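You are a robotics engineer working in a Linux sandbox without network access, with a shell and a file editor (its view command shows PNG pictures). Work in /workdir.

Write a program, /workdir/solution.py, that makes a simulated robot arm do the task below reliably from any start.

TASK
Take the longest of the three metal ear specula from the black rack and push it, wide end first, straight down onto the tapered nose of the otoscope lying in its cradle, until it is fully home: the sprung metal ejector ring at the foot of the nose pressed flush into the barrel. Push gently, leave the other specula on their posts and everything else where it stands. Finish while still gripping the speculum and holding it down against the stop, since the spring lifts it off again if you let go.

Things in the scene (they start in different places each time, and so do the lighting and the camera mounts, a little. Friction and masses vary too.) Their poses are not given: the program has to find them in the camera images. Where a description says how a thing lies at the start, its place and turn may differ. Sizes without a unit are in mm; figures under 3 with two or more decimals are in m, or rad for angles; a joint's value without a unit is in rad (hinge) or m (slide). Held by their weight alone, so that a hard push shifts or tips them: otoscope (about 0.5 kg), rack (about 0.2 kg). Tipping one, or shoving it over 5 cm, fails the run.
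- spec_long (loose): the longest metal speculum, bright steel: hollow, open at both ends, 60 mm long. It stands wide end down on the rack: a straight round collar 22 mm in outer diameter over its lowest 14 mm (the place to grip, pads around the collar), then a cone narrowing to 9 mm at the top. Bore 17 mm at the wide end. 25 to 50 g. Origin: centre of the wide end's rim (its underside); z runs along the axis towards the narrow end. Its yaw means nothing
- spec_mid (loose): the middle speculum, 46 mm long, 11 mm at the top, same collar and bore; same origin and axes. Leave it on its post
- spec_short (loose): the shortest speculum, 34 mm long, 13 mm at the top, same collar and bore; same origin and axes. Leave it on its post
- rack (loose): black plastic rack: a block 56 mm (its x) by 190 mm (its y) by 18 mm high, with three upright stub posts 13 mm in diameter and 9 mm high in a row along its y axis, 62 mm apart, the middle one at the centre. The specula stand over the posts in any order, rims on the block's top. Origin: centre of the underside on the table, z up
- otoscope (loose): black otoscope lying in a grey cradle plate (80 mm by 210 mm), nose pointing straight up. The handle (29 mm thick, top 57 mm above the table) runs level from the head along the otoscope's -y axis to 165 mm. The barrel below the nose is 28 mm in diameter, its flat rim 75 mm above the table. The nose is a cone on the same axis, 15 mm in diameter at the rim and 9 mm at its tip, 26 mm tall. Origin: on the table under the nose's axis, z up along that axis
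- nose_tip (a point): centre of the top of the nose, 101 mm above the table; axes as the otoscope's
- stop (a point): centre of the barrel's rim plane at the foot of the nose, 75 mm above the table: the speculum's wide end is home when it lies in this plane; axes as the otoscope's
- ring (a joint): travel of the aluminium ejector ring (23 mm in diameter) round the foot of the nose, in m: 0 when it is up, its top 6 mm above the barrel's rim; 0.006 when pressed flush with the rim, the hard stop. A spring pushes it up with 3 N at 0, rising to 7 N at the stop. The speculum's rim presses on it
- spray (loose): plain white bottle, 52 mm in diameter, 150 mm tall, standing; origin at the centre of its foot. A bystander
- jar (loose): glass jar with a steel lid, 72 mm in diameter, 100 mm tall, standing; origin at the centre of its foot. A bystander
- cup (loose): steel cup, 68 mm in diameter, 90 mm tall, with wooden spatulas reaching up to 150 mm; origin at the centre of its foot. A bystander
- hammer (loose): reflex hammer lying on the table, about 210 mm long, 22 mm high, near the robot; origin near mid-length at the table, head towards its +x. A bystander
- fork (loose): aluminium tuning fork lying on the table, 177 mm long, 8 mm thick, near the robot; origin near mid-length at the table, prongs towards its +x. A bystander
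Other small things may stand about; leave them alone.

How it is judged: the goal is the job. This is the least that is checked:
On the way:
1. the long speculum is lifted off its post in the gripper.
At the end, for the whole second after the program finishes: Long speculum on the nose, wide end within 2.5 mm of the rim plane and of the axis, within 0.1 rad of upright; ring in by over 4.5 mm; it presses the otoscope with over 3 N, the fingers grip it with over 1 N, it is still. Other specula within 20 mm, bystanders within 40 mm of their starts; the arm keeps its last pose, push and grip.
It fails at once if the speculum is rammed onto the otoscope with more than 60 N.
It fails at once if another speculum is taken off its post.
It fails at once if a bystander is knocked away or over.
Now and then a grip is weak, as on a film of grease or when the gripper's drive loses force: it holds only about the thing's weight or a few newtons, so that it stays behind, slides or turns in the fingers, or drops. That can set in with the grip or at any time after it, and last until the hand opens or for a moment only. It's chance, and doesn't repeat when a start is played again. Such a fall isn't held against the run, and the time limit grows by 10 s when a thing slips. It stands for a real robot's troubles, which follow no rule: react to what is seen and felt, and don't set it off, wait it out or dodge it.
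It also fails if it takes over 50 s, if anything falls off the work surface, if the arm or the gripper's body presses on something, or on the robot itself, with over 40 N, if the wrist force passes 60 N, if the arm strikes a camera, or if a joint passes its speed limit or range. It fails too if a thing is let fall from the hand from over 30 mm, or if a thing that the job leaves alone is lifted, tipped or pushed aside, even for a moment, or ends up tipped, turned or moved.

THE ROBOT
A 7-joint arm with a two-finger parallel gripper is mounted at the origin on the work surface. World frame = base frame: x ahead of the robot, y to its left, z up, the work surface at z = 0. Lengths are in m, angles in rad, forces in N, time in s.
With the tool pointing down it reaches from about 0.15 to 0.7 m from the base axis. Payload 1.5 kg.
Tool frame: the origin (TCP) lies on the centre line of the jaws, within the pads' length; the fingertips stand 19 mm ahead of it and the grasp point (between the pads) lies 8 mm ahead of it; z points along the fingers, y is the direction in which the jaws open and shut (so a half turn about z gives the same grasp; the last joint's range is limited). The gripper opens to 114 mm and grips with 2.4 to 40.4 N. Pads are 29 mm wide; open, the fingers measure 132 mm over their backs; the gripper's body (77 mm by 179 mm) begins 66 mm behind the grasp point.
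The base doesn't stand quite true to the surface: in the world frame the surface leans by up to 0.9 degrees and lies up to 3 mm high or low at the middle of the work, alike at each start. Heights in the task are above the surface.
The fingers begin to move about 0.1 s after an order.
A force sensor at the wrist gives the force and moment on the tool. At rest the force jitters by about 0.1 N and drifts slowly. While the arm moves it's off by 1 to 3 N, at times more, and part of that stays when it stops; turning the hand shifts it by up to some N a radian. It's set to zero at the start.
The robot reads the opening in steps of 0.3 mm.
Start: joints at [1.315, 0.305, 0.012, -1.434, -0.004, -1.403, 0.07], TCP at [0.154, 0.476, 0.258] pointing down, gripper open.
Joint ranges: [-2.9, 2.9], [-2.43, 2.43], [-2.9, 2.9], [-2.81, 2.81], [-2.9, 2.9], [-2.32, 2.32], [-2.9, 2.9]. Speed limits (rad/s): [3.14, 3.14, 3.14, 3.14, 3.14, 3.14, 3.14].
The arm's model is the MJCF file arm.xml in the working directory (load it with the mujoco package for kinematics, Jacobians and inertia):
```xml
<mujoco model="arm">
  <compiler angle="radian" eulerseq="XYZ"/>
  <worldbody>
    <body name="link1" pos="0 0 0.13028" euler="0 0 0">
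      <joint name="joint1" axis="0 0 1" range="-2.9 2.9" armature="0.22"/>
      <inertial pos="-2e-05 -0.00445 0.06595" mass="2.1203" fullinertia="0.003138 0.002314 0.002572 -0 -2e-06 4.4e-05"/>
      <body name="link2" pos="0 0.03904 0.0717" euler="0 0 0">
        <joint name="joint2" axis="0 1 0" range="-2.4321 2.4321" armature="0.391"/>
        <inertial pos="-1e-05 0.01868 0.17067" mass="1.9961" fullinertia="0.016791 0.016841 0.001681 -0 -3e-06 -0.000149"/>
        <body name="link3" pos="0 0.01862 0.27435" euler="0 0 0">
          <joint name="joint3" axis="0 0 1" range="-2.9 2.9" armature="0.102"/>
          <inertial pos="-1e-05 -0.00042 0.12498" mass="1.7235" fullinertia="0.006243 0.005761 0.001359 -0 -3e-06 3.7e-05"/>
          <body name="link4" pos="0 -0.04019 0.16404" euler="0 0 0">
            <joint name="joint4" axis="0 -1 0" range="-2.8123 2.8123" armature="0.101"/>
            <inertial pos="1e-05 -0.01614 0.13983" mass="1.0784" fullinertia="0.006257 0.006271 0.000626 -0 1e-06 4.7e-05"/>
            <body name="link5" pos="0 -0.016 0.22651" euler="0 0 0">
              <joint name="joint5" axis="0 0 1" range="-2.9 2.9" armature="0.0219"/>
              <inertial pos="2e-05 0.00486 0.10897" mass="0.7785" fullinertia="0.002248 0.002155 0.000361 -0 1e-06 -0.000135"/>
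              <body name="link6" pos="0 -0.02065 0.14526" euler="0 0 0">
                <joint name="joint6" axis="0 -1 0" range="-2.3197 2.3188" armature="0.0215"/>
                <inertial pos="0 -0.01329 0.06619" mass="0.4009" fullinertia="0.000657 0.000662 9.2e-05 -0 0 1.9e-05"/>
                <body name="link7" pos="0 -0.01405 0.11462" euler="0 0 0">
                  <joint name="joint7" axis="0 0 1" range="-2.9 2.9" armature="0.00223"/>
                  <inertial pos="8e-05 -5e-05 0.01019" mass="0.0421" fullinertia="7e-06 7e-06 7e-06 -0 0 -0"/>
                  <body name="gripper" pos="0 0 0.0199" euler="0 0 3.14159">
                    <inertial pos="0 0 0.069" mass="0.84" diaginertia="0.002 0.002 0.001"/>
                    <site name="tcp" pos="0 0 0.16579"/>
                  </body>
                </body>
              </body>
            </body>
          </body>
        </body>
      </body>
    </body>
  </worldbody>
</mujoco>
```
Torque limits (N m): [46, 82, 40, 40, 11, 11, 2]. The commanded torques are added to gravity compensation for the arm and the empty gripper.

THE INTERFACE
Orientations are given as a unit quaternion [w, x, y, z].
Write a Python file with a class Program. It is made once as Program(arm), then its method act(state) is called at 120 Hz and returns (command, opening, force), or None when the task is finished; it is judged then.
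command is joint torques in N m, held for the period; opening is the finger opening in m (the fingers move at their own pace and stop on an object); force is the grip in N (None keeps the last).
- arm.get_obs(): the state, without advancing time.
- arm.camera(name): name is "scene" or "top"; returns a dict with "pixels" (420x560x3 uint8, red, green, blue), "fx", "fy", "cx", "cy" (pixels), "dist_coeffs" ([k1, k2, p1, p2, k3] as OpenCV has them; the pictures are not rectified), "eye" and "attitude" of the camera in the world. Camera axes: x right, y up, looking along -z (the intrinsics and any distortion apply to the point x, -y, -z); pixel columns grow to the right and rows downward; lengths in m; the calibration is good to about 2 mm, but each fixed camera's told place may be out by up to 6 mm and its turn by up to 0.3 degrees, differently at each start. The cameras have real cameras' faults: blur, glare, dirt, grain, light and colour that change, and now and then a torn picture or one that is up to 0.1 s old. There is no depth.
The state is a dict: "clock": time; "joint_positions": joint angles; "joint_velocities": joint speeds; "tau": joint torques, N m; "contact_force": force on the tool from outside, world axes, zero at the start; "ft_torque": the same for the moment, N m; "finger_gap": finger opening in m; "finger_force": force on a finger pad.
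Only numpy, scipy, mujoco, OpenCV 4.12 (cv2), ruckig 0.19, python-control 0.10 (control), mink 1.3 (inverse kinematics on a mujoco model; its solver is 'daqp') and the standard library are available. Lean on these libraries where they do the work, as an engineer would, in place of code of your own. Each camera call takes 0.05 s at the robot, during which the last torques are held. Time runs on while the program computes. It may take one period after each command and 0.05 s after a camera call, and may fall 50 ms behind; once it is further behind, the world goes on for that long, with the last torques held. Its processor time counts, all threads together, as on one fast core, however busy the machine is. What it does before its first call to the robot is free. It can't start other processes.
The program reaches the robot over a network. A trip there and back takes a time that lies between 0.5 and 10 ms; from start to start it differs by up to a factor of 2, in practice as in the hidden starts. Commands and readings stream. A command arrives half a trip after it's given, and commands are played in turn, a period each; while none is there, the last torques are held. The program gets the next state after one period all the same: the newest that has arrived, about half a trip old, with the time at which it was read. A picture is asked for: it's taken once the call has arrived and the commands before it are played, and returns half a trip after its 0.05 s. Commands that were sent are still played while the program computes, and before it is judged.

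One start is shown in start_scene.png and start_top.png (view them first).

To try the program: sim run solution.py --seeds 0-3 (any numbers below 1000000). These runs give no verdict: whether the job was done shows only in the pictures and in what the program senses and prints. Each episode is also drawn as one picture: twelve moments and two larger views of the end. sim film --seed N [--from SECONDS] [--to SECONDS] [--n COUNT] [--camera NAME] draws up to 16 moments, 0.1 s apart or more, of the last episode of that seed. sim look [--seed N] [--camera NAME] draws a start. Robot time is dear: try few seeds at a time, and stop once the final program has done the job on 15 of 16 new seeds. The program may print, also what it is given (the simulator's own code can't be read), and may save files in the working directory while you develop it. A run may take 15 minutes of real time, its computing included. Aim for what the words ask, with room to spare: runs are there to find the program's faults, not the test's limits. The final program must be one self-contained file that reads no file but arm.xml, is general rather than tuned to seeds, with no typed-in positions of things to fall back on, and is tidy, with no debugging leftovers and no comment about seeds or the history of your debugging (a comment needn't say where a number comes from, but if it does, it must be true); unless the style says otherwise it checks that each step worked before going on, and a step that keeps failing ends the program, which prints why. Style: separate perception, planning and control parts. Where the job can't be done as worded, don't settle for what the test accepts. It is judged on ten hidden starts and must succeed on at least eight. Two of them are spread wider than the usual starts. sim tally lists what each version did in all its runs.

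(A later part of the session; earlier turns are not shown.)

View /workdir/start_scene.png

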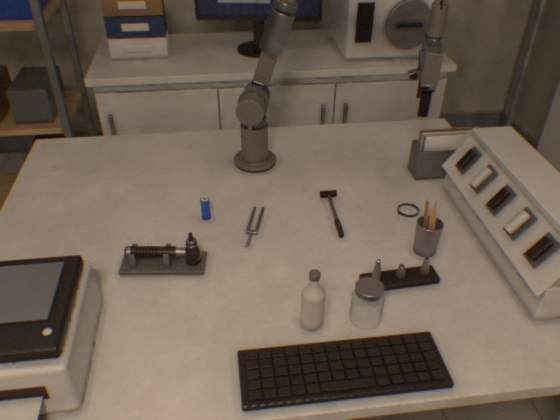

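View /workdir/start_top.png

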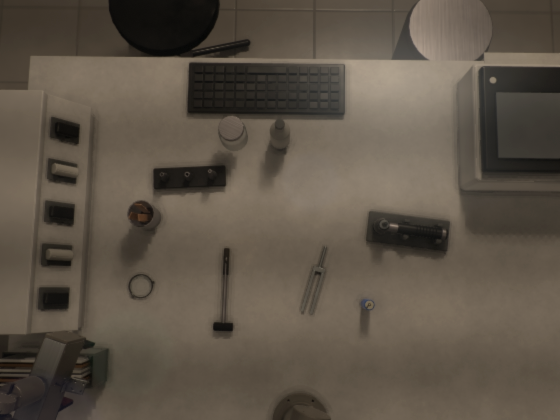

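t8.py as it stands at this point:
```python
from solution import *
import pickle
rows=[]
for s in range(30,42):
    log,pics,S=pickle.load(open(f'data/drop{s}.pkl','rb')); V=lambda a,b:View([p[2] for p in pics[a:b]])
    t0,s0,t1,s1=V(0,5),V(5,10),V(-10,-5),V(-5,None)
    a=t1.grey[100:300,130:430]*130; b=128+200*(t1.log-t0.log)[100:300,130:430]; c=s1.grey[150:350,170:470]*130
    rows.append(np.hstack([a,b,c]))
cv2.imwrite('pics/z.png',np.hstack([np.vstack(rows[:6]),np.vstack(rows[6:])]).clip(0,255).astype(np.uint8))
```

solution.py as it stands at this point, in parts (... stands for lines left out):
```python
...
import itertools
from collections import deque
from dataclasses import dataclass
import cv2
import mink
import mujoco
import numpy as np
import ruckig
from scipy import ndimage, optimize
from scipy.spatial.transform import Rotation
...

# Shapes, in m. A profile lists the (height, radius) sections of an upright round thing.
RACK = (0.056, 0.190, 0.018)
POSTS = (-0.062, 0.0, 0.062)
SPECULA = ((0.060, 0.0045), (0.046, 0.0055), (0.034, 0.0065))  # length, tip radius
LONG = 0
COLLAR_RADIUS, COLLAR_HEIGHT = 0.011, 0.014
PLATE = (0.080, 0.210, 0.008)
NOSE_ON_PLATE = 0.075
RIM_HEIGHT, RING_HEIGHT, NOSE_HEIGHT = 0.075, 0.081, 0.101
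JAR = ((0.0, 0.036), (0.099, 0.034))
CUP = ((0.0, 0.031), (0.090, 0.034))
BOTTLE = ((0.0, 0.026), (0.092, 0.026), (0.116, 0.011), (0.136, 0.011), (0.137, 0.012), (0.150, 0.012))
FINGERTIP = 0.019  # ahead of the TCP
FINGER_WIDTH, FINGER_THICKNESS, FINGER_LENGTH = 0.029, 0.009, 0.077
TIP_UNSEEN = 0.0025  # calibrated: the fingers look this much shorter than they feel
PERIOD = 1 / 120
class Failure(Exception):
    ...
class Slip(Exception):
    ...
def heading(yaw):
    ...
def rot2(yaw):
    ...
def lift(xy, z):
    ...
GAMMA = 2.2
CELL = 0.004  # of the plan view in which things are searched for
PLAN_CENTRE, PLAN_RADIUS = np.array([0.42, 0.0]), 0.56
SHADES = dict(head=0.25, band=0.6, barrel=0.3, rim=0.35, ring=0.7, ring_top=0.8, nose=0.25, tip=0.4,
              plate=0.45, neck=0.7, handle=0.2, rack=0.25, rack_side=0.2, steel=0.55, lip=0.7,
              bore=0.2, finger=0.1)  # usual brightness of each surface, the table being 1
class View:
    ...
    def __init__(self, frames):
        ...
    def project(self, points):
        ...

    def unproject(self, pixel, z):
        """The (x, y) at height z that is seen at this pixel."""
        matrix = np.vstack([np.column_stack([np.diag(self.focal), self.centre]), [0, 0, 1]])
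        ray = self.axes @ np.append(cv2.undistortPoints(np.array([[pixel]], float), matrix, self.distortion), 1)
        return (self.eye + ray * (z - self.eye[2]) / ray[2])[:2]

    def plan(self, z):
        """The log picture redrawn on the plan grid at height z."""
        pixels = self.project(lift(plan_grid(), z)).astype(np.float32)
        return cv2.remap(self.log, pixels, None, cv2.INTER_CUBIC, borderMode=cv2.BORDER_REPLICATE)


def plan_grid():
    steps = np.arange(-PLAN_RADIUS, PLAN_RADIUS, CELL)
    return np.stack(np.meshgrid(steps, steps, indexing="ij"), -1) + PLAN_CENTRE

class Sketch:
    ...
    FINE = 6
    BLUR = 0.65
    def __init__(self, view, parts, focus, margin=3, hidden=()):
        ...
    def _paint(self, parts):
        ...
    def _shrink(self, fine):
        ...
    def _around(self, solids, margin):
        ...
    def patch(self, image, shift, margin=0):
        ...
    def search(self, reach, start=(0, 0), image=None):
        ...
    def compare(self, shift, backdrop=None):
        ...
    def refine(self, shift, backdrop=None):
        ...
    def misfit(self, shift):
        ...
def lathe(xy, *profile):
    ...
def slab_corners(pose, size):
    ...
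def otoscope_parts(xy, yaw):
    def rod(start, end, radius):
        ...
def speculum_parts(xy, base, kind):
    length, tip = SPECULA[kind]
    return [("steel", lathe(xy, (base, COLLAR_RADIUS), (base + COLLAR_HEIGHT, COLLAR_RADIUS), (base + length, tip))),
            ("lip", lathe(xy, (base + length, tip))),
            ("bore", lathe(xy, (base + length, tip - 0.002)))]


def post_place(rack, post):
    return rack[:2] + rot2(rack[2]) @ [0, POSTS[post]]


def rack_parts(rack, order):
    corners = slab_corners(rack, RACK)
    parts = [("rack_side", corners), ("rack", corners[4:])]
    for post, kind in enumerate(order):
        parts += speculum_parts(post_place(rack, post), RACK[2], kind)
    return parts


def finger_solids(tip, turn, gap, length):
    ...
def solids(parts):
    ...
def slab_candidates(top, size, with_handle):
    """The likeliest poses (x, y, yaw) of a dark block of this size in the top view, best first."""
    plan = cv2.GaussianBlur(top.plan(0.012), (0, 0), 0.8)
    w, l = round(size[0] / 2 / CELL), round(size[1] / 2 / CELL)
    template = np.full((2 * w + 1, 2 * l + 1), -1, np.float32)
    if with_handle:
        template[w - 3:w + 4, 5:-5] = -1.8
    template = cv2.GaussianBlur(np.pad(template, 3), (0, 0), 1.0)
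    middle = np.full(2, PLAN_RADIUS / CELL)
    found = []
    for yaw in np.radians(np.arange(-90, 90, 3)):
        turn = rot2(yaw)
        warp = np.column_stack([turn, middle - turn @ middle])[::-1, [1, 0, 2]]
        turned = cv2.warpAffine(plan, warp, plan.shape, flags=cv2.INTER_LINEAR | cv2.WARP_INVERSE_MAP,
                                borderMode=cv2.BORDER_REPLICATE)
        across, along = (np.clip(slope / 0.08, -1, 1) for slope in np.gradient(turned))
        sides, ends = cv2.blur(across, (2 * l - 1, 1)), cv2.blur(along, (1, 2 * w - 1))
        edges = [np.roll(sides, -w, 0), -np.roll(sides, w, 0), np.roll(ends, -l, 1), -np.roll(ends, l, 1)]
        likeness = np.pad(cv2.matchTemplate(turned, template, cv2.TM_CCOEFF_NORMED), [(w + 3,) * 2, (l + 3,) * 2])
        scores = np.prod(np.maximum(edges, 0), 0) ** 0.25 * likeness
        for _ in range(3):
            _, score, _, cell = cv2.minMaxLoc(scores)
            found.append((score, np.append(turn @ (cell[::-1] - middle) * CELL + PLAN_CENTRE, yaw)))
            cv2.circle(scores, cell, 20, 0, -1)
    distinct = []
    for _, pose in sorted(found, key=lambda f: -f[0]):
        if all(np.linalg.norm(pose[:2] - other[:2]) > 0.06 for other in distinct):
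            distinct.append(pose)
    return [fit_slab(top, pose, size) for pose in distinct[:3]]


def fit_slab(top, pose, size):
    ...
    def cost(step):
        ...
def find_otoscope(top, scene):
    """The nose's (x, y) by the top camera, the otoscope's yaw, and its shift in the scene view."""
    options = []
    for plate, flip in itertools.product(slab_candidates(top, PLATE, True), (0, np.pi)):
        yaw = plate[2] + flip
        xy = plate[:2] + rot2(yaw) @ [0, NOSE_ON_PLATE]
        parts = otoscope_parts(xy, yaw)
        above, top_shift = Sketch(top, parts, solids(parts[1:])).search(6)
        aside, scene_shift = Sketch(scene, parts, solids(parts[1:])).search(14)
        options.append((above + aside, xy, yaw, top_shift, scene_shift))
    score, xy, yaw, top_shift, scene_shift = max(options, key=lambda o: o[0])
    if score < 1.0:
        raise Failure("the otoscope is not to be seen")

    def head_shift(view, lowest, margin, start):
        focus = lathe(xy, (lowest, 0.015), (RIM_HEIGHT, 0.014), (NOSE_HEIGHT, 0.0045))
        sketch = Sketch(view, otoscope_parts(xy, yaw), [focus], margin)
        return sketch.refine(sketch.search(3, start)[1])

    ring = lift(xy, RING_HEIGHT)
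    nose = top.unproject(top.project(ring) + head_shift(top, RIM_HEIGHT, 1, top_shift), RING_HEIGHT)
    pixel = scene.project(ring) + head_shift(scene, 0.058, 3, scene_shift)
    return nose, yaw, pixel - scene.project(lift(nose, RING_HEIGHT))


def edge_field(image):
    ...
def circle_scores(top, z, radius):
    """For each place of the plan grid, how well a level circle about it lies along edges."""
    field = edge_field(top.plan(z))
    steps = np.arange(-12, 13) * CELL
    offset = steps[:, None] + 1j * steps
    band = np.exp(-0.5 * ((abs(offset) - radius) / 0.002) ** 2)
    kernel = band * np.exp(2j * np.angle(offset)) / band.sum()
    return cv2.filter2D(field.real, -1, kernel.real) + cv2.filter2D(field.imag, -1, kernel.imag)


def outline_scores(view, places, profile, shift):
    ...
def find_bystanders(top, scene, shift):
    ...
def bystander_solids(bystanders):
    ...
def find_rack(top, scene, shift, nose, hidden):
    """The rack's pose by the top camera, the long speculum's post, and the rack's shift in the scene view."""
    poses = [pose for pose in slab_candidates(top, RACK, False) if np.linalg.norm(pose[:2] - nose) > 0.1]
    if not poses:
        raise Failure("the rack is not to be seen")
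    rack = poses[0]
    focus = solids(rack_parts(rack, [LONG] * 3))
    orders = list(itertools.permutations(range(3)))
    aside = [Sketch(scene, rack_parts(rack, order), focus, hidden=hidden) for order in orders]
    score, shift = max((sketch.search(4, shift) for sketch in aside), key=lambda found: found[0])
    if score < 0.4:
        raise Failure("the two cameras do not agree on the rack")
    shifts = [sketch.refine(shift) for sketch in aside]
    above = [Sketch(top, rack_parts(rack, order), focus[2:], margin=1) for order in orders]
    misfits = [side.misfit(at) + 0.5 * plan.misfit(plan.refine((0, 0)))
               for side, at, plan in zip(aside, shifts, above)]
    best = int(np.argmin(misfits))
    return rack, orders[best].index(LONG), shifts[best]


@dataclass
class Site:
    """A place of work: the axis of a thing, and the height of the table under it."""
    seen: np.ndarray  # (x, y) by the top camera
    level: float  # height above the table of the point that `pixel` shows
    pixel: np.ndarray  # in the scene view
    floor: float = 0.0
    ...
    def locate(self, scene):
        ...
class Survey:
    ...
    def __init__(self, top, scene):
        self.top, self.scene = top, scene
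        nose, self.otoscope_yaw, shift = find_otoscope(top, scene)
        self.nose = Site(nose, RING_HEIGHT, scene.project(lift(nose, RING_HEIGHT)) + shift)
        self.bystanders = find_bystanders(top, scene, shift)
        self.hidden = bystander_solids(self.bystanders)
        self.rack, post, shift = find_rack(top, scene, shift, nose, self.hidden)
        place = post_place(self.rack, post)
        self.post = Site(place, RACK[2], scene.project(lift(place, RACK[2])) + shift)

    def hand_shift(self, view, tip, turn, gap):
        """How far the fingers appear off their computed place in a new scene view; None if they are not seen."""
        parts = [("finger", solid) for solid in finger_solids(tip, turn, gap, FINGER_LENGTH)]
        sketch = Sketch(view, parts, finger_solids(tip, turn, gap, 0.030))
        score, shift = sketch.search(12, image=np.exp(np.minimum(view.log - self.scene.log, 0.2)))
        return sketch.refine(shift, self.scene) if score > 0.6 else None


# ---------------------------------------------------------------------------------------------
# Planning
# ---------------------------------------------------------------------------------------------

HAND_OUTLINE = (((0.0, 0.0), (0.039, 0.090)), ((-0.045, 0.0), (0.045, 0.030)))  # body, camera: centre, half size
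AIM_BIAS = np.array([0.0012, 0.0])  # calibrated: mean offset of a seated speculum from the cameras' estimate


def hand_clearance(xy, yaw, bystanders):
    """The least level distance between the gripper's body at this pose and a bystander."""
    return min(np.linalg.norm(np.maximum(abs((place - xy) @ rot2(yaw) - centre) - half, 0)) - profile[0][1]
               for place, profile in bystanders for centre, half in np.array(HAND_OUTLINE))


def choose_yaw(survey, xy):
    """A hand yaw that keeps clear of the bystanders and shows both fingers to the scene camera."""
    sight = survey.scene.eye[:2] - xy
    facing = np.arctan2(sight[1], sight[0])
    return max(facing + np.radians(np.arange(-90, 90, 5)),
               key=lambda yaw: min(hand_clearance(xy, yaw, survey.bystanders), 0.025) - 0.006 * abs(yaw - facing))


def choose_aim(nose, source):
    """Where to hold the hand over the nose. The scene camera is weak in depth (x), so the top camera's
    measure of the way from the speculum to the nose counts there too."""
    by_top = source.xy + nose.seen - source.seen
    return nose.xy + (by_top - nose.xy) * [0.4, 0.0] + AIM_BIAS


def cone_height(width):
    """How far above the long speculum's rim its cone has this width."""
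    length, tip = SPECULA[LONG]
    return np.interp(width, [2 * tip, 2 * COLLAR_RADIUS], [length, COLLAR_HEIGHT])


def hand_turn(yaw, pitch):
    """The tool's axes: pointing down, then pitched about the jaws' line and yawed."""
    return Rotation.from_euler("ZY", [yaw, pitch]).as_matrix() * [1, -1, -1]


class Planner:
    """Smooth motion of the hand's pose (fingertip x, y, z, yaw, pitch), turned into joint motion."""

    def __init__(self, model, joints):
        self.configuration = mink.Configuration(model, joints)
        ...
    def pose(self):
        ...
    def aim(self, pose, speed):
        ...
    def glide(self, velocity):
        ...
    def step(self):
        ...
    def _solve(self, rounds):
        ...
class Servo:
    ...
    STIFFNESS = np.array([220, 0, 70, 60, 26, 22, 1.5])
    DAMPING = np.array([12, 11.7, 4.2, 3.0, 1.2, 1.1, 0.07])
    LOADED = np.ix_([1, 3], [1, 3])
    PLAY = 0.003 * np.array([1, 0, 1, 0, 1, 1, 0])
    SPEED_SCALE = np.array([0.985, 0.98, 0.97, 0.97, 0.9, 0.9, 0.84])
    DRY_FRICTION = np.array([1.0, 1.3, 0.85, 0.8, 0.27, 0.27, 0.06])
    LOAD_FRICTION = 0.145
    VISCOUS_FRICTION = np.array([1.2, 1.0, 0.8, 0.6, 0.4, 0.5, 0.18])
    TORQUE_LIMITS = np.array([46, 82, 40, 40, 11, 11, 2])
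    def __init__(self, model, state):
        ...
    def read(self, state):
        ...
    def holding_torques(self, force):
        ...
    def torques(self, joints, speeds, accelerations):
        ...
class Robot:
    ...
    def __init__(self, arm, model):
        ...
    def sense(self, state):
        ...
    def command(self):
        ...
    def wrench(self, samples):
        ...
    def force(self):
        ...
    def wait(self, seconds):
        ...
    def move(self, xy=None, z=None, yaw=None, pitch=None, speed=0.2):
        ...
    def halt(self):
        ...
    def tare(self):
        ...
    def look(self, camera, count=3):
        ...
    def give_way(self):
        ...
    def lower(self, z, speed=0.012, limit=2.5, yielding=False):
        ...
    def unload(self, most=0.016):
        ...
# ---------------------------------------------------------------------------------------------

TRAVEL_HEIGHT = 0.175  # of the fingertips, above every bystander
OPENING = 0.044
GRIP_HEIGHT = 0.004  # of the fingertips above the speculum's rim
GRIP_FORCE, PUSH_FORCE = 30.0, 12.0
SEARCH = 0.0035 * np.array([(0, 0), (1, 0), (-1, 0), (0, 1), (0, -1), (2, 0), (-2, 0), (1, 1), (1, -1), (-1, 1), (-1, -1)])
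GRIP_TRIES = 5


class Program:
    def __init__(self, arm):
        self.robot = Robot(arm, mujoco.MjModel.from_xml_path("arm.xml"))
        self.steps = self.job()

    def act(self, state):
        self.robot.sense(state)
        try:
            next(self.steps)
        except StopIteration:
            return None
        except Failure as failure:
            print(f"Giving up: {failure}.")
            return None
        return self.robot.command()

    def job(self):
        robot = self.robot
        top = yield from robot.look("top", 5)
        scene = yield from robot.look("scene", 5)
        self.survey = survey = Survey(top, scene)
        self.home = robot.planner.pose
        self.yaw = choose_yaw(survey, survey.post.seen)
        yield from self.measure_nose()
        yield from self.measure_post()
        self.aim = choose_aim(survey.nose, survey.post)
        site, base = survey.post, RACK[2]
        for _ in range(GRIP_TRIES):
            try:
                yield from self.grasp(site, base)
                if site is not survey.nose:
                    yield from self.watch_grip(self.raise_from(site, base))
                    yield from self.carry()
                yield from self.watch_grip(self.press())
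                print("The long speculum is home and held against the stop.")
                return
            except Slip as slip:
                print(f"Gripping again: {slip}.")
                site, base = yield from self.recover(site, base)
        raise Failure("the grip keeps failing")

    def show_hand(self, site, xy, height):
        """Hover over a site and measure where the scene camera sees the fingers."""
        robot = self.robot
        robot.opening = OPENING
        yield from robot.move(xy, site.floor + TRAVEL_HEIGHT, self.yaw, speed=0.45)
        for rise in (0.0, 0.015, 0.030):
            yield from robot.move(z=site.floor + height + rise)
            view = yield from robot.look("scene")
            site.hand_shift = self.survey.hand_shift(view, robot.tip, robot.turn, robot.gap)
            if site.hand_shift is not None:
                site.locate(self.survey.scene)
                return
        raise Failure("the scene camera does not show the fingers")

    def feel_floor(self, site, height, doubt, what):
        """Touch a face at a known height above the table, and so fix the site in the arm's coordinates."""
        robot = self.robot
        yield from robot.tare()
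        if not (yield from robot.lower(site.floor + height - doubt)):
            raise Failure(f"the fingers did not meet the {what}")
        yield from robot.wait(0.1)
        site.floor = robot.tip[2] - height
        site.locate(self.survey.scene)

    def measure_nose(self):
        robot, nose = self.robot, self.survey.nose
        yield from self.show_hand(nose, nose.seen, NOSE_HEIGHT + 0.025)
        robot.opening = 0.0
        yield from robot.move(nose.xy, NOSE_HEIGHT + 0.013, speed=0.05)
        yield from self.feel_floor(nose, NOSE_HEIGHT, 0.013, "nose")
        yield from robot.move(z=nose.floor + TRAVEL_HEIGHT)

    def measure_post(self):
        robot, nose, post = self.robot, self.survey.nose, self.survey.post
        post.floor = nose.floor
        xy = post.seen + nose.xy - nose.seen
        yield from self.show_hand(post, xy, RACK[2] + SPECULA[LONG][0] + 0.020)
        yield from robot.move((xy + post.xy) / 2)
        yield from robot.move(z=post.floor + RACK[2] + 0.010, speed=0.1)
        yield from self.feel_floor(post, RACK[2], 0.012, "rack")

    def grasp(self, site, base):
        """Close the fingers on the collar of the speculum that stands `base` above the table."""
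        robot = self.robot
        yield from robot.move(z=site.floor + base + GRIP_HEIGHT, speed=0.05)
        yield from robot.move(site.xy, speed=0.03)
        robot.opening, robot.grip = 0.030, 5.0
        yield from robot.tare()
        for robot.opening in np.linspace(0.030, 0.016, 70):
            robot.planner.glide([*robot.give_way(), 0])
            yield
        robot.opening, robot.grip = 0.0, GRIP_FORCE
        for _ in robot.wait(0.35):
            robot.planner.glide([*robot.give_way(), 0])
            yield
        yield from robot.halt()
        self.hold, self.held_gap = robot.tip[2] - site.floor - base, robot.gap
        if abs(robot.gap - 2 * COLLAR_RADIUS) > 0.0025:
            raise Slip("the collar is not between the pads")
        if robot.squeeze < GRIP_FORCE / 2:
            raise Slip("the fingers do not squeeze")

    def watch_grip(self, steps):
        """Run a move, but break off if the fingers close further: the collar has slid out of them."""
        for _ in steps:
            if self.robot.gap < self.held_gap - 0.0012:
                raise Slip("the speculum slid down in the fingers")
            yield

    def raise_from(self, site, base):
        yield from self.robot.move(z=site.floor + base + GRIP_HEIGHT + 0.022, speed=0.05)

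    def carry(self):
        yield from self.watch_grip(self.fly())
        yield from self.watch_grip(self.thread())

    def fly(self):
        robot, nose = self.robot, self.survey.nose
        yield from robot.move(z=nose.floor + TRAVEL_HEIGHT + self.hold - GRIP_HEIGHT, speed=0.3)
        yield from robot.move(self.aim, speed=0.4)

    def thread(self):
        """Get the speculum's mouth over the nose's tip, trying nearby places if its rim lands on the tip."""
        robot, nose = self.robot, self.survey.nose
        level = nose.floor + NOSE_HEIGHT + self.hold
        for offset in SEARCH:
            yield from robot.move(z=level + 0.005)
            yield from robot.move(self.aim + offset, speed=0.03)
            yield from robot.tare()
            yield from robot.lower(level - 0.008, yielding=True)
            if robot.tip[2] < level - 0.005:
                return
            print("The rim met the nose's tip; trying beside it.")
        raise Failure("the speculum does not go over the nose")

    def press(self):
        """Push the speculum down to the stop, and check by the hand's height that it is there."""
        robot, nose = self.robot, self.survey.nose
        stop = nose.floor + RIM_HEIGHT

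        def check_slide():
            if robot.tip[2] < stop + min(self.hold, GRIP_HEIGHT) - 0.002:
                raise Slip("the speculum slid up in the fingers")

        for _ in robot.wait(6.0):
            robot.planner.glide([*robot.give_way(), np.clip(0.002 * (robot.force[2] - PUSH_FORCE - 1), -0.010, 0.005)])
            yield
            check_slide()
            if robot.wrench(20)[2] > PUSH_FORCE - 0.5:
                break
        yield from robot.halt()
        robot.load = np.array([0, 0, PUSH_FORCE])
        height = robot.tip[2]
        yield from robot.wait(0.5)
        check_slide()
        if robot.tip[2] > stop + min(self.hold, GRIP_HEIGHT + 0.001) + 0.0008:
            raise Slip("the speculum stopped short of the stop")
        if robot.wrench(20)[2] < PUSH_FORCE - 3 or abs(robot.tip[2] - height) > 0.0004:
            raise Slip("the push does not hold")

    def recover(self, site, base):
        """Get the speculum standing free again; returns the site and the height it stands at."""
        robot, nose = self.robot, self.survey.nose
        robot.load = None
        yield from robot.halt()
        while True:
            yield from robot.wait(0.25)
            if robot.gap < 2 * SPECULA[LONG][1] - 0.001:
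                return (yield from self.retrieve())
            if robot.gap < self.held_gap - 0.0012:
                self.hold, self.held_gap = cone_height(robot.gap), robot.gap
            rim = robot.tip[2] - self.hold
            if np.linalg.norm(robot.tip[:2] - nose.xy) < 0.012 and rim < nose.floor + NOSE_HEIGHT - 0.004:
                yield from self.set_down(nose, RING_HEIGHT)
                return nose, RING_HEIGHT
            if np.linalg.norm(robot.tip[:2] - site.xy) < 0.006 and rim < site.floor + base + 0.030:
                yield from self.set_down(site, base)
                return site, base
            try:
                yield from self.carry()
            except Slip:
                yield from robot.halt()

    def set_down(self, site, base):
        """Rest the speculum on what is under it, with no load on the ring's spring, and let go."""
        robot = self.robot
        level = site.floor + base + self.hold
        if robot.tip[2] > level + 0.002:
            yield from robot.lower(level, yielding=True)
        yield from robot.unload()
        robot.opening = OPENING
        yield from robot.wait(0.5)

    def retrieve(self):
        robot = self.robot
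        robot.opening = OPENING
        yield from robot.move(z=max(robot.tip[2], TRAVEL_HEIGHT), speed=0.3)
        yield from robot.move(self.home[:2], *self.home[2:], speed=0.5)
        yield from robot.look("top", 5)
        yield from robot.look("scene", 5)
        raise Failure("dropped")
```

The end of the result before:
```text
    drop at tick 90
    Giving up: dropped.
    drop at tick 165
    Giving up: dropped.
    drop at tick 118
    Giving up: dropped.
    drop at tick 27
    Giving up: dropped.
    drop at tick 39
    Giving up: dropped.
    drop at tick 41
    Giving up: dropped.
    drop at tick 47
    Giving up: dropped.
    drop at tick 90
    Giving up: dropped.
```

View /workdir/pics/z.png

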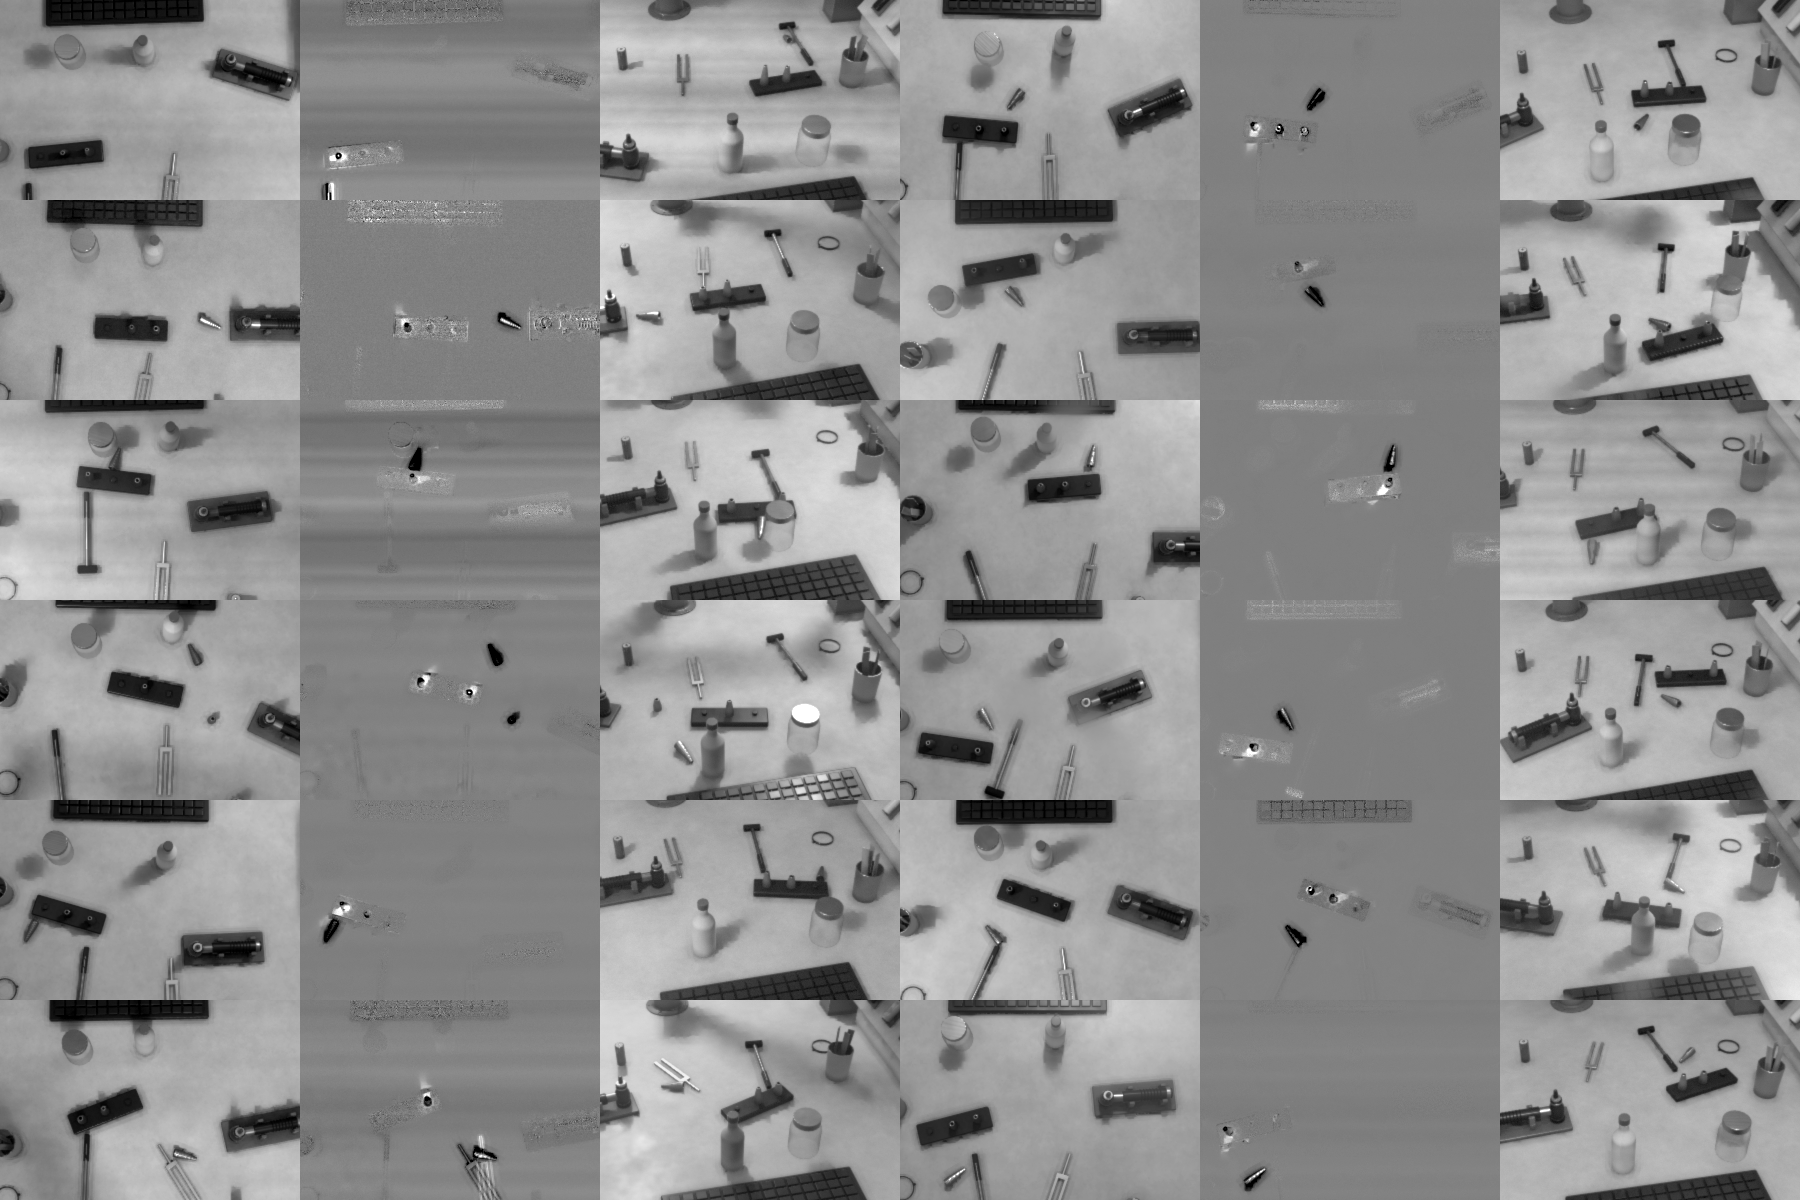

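```bash
cd /workdir; python - <<'E'
s=open('solution.py').read()
s=s.replace('''def post_place(''','''def leaning_speculum(rim, axis):
    """The long speculum as one solid, with its rim's centre and its axis given."""
    turn, _ = Rotation.align_vectors(axis, [0, 0, 1])
    return turn.apply(speculum_parts(np.zeros(2), 0.0, LONG)[0][1]) + rim


def post_place(''')
s=s.replace('''    def plan(self, z):
        """The log picture redrawn on the plan grid at height z."""
        pixels = self.project(lift(plan_grid(), z)).astype(np.float32)
        return cv2.remap(self.log, pixels, None, cv2.INTER_CUBIC, borderMode=cv2.BORDER_REPLICATE)
''','''    def plan(self, image, z):
        """An image of this camera redrawn on the plan grid at height z."""
        pixels = self.project(lift(plan_grid(), z)).astype(np.float32)
        return cv2.remap(image, pixels, None, cv2.INTER_CUBIC, borderMode=cv2.BORDER_REPLICATE)

    def change(self, earlier):
        """From 0 to 1, how surely each pixel differs from an earlier view, broad changes of light apart."""
        difference = np.log((self.grey + 0.2) / (earlier.grey + 0.2))
        broad = (cv2.medianBlur(np.uint8(np.clip(128 + 100 * difference, 0, 255)), 51) - 128.0) / 100
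        return np.float32(np.clip(abs(difference - broad) / 0.25, 0, 1))
''')
s=s.replace("top.plan(0.012)","top.plan(top.log, 0.012)").replace("top.plan(z)","top.plan(top.log, z)")
s=s.replace('''    level: float  # height above the table of the point that `pixel` shows
    pixel: np.ndarray  # in the scene view
''','''    level: float  # height above the table at which a speculum's rim rests here
    pixel: np.ndarray  # of the axis at that level, in the scene view
''')
s=s.replace("self.otoscope_yaw, shift = find","shift = find").replace("return nose, yaw, pixel","return nose, pixel").replace("by the top camera, the otoscope's yaw, and its shift","by the top camera, and its shift").replace("self.rack, post, shift","rack, post, shift").replace("post_place(self.rack, post)","post_place(rack, post)")
s=s.replace('''if score > 0.6 else None
''','''if score > 0.6 else None

    def changed_at(self, top, site):
        """Whether a new top view differs from the first where a speculum would stand at this site."""
        body = solids(speculum_parts(site.seen, site.level, LONG))
        sketch = Sketch(top, [], body, margin=0)
        return sketch.patch(top.change(self.top), np.zeros(2))[sketch.region].mean() > 0.35

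    def find_lying(self, top):
        """(rim's centre, axis) of the long speculum if a new top view shows it lying on the table, else None."""
        change, grid = top.change(self.top), plan_grid()
        table = self.top.grey > 0.55 * np.median(self.top.grey)
        blobs = cv2.GaussianBlur(top.plan(change * table, COLLAR_RADIUS), (0, 0), 2.5)
        blobs[(np.linalg.norm(grid, axis=-1) > 0.8) | (np.linalg.norm(grid - self.post.seen, axis=-1) > 0.45)] = 0
        options = []
        for _ in range(3):
            _, strength, _, cell = cv2.minMaxLoc(blobs)
            cv2.circle(blobs, cell, 12, 0, -1)
            if strength < 0.25:
                break
            for yaw in np.radians(np.arange(0, 360, 8)):
                axis = np.append(np.cos(CONE_SLOPE) * heading(yaw), -np.sin(CONE_SLOPE))
                rim = lift(grid[cell[::-1]] - 0.025 * axis[:2], COLLAR_RADIUS)
                body = leaning_speculum(rim, axis)
                score, shift = Sketch(top, [("steel", body)], [body], margin=4).search(6, image=1 - change)
                options.append((score, lift(top.unproject(top.project(rim) + shift, rim[2]), rim[2]), axis))
        score, rim, axis = max(options, key=lambda o: o[0], default=(0, None, None))
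        return (rim, axis) if score > 0.6 else None

    def find_hanging(self, view, tip, turn, gap):
        """For a speculum held by its narrow end: its rim's centre, and the hand pitch to add to stand it upright."""
        up, along = np.array([0, 0, 1.0]), np.cross([0, 0, 1.0], turn[:, 1])
        fingers = finger_solids(tip, turn, gap, FINGER_LENGTH)
        image, options = 1 - view.change(self.scene), []
        for lean in np.radians(np.arange(-100, 101, 4)):
            axis = np.cos(lean) * up + np.sin(lean) * along
            rim = tip - 0.048 * axis
            body = leaning_speculum(rim, axis)
            sketch = Sketch(view, [("steel", body)] + [("steel", solid) for solid in fingers], [body], margin=4)
            score, shift = sketch.search(7, self.nose.hand_shift, image)
            options.append((score, lean, rim, shift))
        score, lean, rim, shift = max(options, key=lambda o: o[0])
        if score < 0.6:
            raise Failure("the scene camera does not show how the speculum hangs")
        plane = np.array([along, up])
        per_metre = (view.project(rim + 0.001 * plane) - view.project(rim)).T / 0.001
        return rim + np.linalg.solve(per_metre, shift - self.nose.hand_shift) @ plane, -lean
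''')
s=s.replace("PLATE = (0.080","CONE_SLOPE = np.arctan2(COLLAR_RADIUS - SPECULA[LONG][1], SPECULA[LONG][0] - COLLAR_HEIGHT)\nPLATE = (0.080")
s=s.replace('''def choose_aim(''','''def way_is_clear(start, end, bystanders):
    """Whether the fingers can go straight from one place to another below the bystanders' tops."""
    way = np.linspace(start, end, 50)
    return all(np.linalg.norm(way - place, axis=1).min() > profile[0][1] + 0.045 for place, profile in bystanders)


def wrap(angle, about=0.0):
    return (angle - about + np.pi) % (2 * np.pi) - np.pi + about


def choose_aim(''')
s=s[:s.index("class Program:")]+'''class Program:
    def __init__(self, arm):
        self.robot = Robot(arm, mujoco.MjModel.from_xml_path("arm.xml"))
        self.home = self.robot.planner.pose
        self.survey = self.yaw = self.aim = None
        self.source = None  # the site where the speculum last stood
        self.hold = self.held_gap = None  # while it is held: fingertips' height above its rim, fingers' gap
        self.steps = self.job()

    def act(self, state):
        self.robot.sense(state)
        try:
            next(self.steps)
        except StopIteration:
            return None
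        except Failure as failure:
            print(f"Giving up: {failure}.")
            return None
        return self.robot.command()

    def job(self):
        top = yield from self.robot.look("top", 5)
        scene = yield from self.robot.look("scene", 5)
        self.survey = survey = Survey(top, scene)
        self.yaw = choose_yaw(survey, survey.post.seen)
        yield from self.measure_nose()
        yield from self.measure_post()
        self.source, self.aim = survey.post, choose_aim(survey.nose, survey.post)
        for attempt in range(GRIP_TRIES):
            try:
                if attempt:
                    yield from self.recover()
                yield from self.grasp()
                if self.source is survey.post:
                    yield from self.watch_grip(self.carry())
                yield from self.watch_grip(self.press())
                print("The long speculum is home and held against the stop.")
                return
            except Slip as slip:
                print(f"Gripping again: {slip}.")
        raise Failure("the grip keeps failing")

    # Measuring the two sites

    def show_hand(self, site, xy, height):
        """Hover over a site and measure where the scene camera sees the fingers."""
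        robot = self.robot
        robot.opening = OPENING
        yield from robot.move(xy, site.floor + TRAVEL_HEIGHT, self.yaw, speed=0.45)
        for rise in (0.0, 0.015, 0.030):
            yield from robot.move(z=site.floor + height + rise)
            view = yield from robot.look("scene")
            site.hand_shift = self.survey.hand_shift(view, robot.tip, robot.turn, robot.gap)
            if site.hand_shift is not None:
                site.locate(self.survey.scene)
                return
        raise Failure("the scene camera does not show the fingers")

    def touch(self, z, doubt, what):
        """Feel for a face expected at height z, and return its true height."""
        robot = self.robot
        yield from robot.move(z=z + doubt, speed=0.1)
        yield from robot.tare()
        if not (yield from robot.lower(z - doubt)):
            raise Failure(f"the fingers did not meet the {what}")
        yield from robot.wait(0.1)
        return robot.tip[2]

    def measure_nose(self):
        robot, nose = self.robot, self.survey.nose
        yield from self.show_hand(nose, nose.seen, NOSE_HEIGHT + 0.025)
        robot.opening = 0.0
        yield from robot.move(nose.xy, speed=0.05)
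        nose.floor = (yield from self.touch(NOSE_HEIGHT, 0.012, "nose")) - NOSE_HEIGHT
        nose.locate(self.survey.scene)
        yield from robot.move(z=nose.floor + TRAVEL_HEIGHT)

    def measure_post(self):
        nose, post = self.survey.nose, self.survey.post
        post.floor = nose.floor
        by_top = post.seen + nose.xy - nose.seen
        yield from self.show_hand(post, by_top, post.level + SPECULA[LONG][0] + 0.020)
        if np.linalg.norm(post.xy - by_top) > 0.015:
            raise Failure("the two cameras do not agree on the speculum's place")
        yield from self.robot.move((by_top + post.xy) / 2)
        post.floor = (yield from self.touch(post.floor + post.level, 0.009, "rack")) - post.level
        post.locate(self.survey.scene)

    # Fitting the speculum

    def grasp(self):
        """Close the fingers, which stand open around the speculum, on its collar."""
        robot, site = self.robot, self.source
        yield from robot.move(z=site.floor + site.level + GRIP_HEIGHT, speed=0.05)
        yield from robot.move(site.xy, speed=0.03)
        robot.opening, robot.grip = 0.030, 5.0
        yield from robot.tare()
        for opening in np.linspace(0.030, 0.016, 70):
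            robot.opening = opening
            robot.planner.glide([*robot.give_way(), 0])
            yield
        robot.opening, robot.grip = 0.0, GRIP_FORCE
        for _ in robot.wait(0.3):
            robot.planner.glide([*robot.give_way(), 0])
            yield
        yield from robot.halt()
        self.hold, self.held_gap = robot.tip[2] - site.floor - site.level, robot.gap
        if abs(robot.gap - 2 * COLLAR_RADIUS) > 0.0025:
            yield from self.let_go()
            raise Slip("the collar is not between the pads")
        self.check_squeeze()

    def check_squeeze(self):
        if self.robot.squeeze < GRIP_FORCE / 2:
            raise Slip("the fingers do not squeeze")

    def watch_grip(self, steps):
        """Run a move, but break off if the fingers close further: the speculum is sliding out of them."""
        for _ in steps:
            if self.robot.gap < self.held_gap - 0.0012:
                raise Slip("the speculum slid down in the fingers")
            yield

    def carry(self):
        """Take the speculum off its post and over the nose's tip."""
        robot, survey = self.robot, self.survey
        clear_of_post = survey.post.floor + survey.post.level + self.hold + 0.018
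        if robot.tip[2] < clear_of_post:
            yield from robot.move(z=clear_of_post, speed=0.05)
        low = way_is_clear(robot.tip[:2], self.aim, survey.bystanders)
        yield from robot.move(z=survey.nose.floor + self.hold + (NOSE_HEIGHT + 0.012 if low else TRAVEL_HEIGHT), speed=0.3)
        yield from robot.move(self.aim, speed=0.4)
        yield from self.thread(self.aim)

    def thread(self, aim):
        """Get the speculum's mouth over the nose's tip, trying nearby places if its rim lands on the tip."""
        robot = self.robot
        level = self.survey.nose.floor + NOSE_HEIGHT + self.hold
        for offset in SEARCH:
            yield from robot.move(z=level + 0.005)
            yield from robot.move(aim + offset, speed=0.03)
            yield from robot.tare()
            yield from robot.lower(level - 0.008, yielding=True)
            if robot.tip[2] < level - 0.005:
                return
            print("The rim met the nose's tip; trying beside it.")
        raise Failure("the speculum does not go over the nose")

    def press(self):
        """Push the speculum down to the stop, and check by the hand's height and push that it is there."""
        robot = self.robot
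        seated = self.survey.nose.floor + RIM_HEIGHT + self.hold

        def check_slide():
            if robot.tip[2] < seated - 0.0018:
                raise Slip("the speculum slid up in the fingers")

        for _ in robot.wait(6.0):
            speed = np.clip(0.002 * (robot.force[2] - PUSH_FORCE - 1), -0.010, 0.005)
            robot.planner.glide([*robot.give_way(), speed])
            yield
            check_slide()
            if robot.wrench(20)[2] > PUSH_FORCE - 0.5:
                break
        yield from robot.halt()
        robot.load = np.array([0, 0, PUSH_FORCE])
        height = robot.tip[2]
        yield from robot.wait(0.4)
        check_slide()
        self.check_squeeze()
        if robot.tip[2] > seated + 0.0008:
            raise Slip("the hand stopped too high for the speculum to be surely home")
        if robot.wrench(20)[2] < PUSH_FORCE - 3 or abs(robot.tip[2] - height) > 0.0004:
            raise Slip("the push does not hold")

    # After a slip

    def recover(self):
        """Get the speculum standing on its post or on the nose, with the fingers open around it."""
        robot, nose, post = self.robot, self.survey.nose, self.survey.post
        robot.load = None
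        yield from robot.halt()
        yield from robot.wait(0.25)
        if not 2 * SPECULA[LONG][1] - 0.002 < robot.gap < 2 * COLLAR_RADIUS + 0.003:
            yield from self.retrieve()
            return
        if robot.gap < self.held_gap - 0.0012:
            self.hold, self.held_gap = cone_height(robot.gap), robot.gap
        rim = robot.tip[2] - self.hold
        if np.linalg.norm(robot.tip[:2] - post.xy) < 0.006 and rim < post.floor + post.level + 0.008:
            yield from self.set_down(post)
            return
        if np.linalg.norm(robot.tip[:2] - nose.xy) > 0.012 or rim > nose.floor + NOSE_HEIGHT - 0.004:
            yield from self.watch_grip(self.carry())
        yield from self.set_down(nose)

    def set_down(self, site):
        """Rest the speculum at a site and let go, with no load on the ring's spring to throw it."""
        robot = self.robot
        level = site.floor + site.level + self.hold
        if robot.tip[2] > level + 0.002:
            yield from robot.lower(level, yielding=True)
        yield from robot.unload()
        yield from self.let_go()
        self.source = site

    def let_go(self):
        self.robot.opening = OPENING
        yield from self.robot.wait(0.45)

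    def retrieve(self):
        """Look for a speculum that has left the fingers, and bring the open fingers back around it."""
        robot, survey = self.robot, self.survey
        robot.opening = OPENING
        yield from robot.move(z=self.home[2], speed=0.3)
        yield from robot.move(self.home[:2], *self.home[2:], speed=0.5)
        top = yield from robot.look("top", 5)
        if lying := survey.find_lying(top):
            side = yield from self.pick_up_lying(*lying)
            yield from self.watch_grip(self.stand_on_nose(side))
            yield from self.set_down(survey.nose)
            yield from robot.move(z=survey.nose.floor + TRAVEL_HEIGHT)
        elif survey.changed_at(top, survey.nose):
            self.source = survey.nose
        elif not survey.changed_at(top, survey.post):
            self.source = survey.post
        else:
            raise Failure("the speculum fell and is not to be seen")
        site = self.source
        rim = site.floor + site.level
        yield from robot.move(site.xy, site.floor + TRAVEL_HEIGHT, self.yaw, 0.0, speed=0.45)
        yield from robot.move(z=rim + SPECULA[LONG][0] + 0.005)
        yield from robot.tare()
        if (yield from robot.lower(rim + GRIP_HEIGHT + 0.004, speed=0.035, limit=4.0)):
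            raise Failure("the speculum stands askew and is in the fingers' way")

    def pick_up_lying(self, rim, axis):
        """Pinch the narrow end lightly and lift, so that the wide end swings down.

        Returns the side (1 or -1) of the tool's x axis on which the wide end is.
        """
        robot, survey, post = self.robot, self.survey, self.survey.post
        seen = (rim + (0.046 + FINGER_WIDTH / 2) * axis)[:2]
        xy = seen + post.xy - post.seen
        towards_rim, bearing = np.arctan2(-axis[1], -axis[0]), np.arctan2(xy[1], xy[0])
        side = 1 if np.cos(towards_rim - bearing) > 0 else -1
        yaw = wrap(towards_rim + (side < 0) * np.pi, bearing)
        tall = [*survey.bystanders, (survey.nose.seen, ((0.0, 0.015),))]
        if hand_clearance(seen, yaw, tall) < 0.004 or not 0.2 < np.linalg.norm(xy) < 0.73:
            raise Failure("the speculum fell where the hand cannot get at it")
        robot.opening = 0.028
        yield from robot.move(xy, TRAVEL_HEIGHT, yaw, speed=0.5)
        yield from robot.move(z=post.floor + 0.030)
        table = yield from self.touch(post.floor + 0.010, 0.018, "table")
        if table > post.floor + 0.004:
            raise Failure("something is in the fingers' way beside the fallen speculum")
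        yield from robot.move(z=table + 0.002, speed=0.03)
        robot.opening, robot.grip = 0.0, 2.4
        yield from robot.wait(0.6)
        self.held_gap = 2 * SPECULA[LONG][1] - 0.001
        yield from self.watch_grip(robot.move(z=table + 0.060, speed=0.08))
        return side

    def stand_on_nose(self, side):
        """Pitch the hand until the hanging speculum is upright, then put its mouth over the nose's tip."""
        robot, nose = self.robot, self.survey.nose
        height = nose.floor + TRAVEL_HEIGHT + 0.030
        yield from robot.move(z=height)
        robot.grip = 10.0
        yield from robot.move(nose.xy, yaw=wrap(LEAN_BEARING + (side < 0) * np.pi), speed=0.3)
        yield from robot.move(z=nose.floor + TRAVEL_HEIGHT, pitch=0.5 * side)
        for tries_left in (2, 1, 0):
            view = yield from robot.look("scene")
            rim, turn_by = self.survey.find_hanging(view, robot.tip, robot.turn, robot.gap)
            pitch = np.clip(robot.planner.pose[4] + turn_by, -MOST_PITCH, MOST_PITCH)
            if abs(pitch - robot.planner.pose[4]) < 0.1 or not tries_left:
                break
            yield from robot.move(pitch=pitch)
        if abs(turn_by) > 0.4:
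            raise Failure("the fallen speculum cannot be turned upright")
        self.hold = robot.tip[2] - rim[2]
        aim = nose.xy + robot.tip[:2] - rim[:2]
        yield from robot.move(aim)
        yield from self.thread(aim)
'''
s=s.replace("GRIP_TRIES = 5\n","GRIP_TRIES = 5\nLEAN_BEARING = np.radians(-115)  # the way the hand leans to stand a speculum up: aside, as the scene camera sees it\nMOST_PITCH = 1.25\n")
open('solution.py','w').write(s)
E
cat > t9.py <<'E'
from solution import *
import pickle,time
T=[]
for s in range(30,42):
    log,pics,S=pickle.load(open(f'data/drop{s}.pkl','rb')); V=lambda a,b:View([p[2] for p in pics[a:b]])
    sv=Survey(V(0,5),V(5,10)); t=V(-10,-5); t0=time.time(); r=sv.find_lying(t)
    im=cv2.cvtColor(cv2.resize((t.grey*130).clip(0,255).astype(np.uint8),None,fx=5,fy=5),cv2.COLOR_GRAY2BGR)
    cl=None
    if r:
        rim,axis=r; u=(t.project(leaning_speculum(*r))+.5)*5; cv2.polylines(im,[cv2.convexHull(u.astype(np.int32))],True,(0,0,255)); c=u.mean(0).astype(int); T.append(im[c[1]-150:c[1]+150,c[0]-150:c[0]+150])
        cl=max(hand_clearance((rim+.06*axis)[:2],np.arctan2(axis[1],axis[0])+k,[*sv.bystanders,(sv.nose.seen,((0,.015),))]) for k in (0,np.pi))
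    print(s,r is not None,cl,sv.changed_at(t,sv.nose),sv.changed_at(t,sv.post),round(time.time()-t0,2))
while len(T)%6: T.append(T[0]*0)
cv2.imwrite('pics/z.png',np.vstack([np.hstack(T[i:i+6]) for i in range(0,len(T),6)]))
m=mujoco.MjModel.from_xml_path('arm.xml')
for xy in ((.42,-.02),(.42,-.28),(.56,-.12),(.70,-.05),(.68,-.2)):
  for side in (1,-1):
    p=Planner(m,pics[0][1]['joint_positions']); mv=0; qm=np.zeros(7); yaw=wrap(LEAN_BEARING+(side<0)*np.pi)
    for pose in ([*xy,.2,0,0],[*xy,.205,yaw,0],[*xy,.175,yaw,side*1.25],[*xy,.13,yaw,side*1.25],[*xy,.175,yaw,side*1.25],[*xy,.175,-.2,0]):
        p.aim(pose,.3)
        while not p.arrived: q,v,a=p.step(); mv=max(mv,abs(v).max()); qm=np.maximum(qm,abs(q))
    print(xy,side,round(mv,2),qm.round(2))
E
python t9.py
```

View /workdir/pics/z.png

```text
30 False None False True 0.25
31 True -0.0020048466221169597 True True 0.25
32 True -0.036 False True 0.1
33 True -0.002116842811050377 False True 0.24
34 True 0.0219689782213112 False True 0.1
35 True 0.08455611580005264 False True 0.25
36 True 0.028860763171586527 False True 0.24
37 True 0.10021249586270384 False True 0.17
38 True -0.0025406026961158658 False True 0.24
39 True 0.13275071577580322 False True 0.24
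40 True 0.24564791582314008 False True 0.17
41 True 0.12597509384185113 False True 0.18
(0.42, -0.02) 1 1.2 [1.33 0.6  0.   1.99 1.13 1.64 2.04]
(0.42, -0.02) -1 3.81 [1.33 0.6  0.   2.19 1.15 1.51 2.62]
(0.42, -0.28) 1 1.2 [1.33 0.9  0.   1.98 0.94 2.03 1.49]
(0.42, -0.28) -1 2.4 [1.33 0.9  0.   1.98 0.94 1.88 2.4 ]
(0.56, -0.12) 1 1.2 [1.33 0.88 0.   1.77 1.15 1.94 1.85]
(0.56, -0.12) -1 2.88 [1.33 0.83 0.   1.77 1.15 1.6  2.33]
(0.7, -0.05) 1 126.39 [1.33 1.48 0.   1.62 1.26 2.32 1.98]
(0.7, -0.05) -1 2.81 [1.33 0.96 0.   1.62 1.26 1.66 2.12]
(0.68, -0.2) 1 251.89 [1.33 1.5  0.   2.02 1.18 2.32 1.77]
(0.68, -0.2) -1 2.31 [1.33 1.11 0.   1.71 1.18 1.71 2.01]
```

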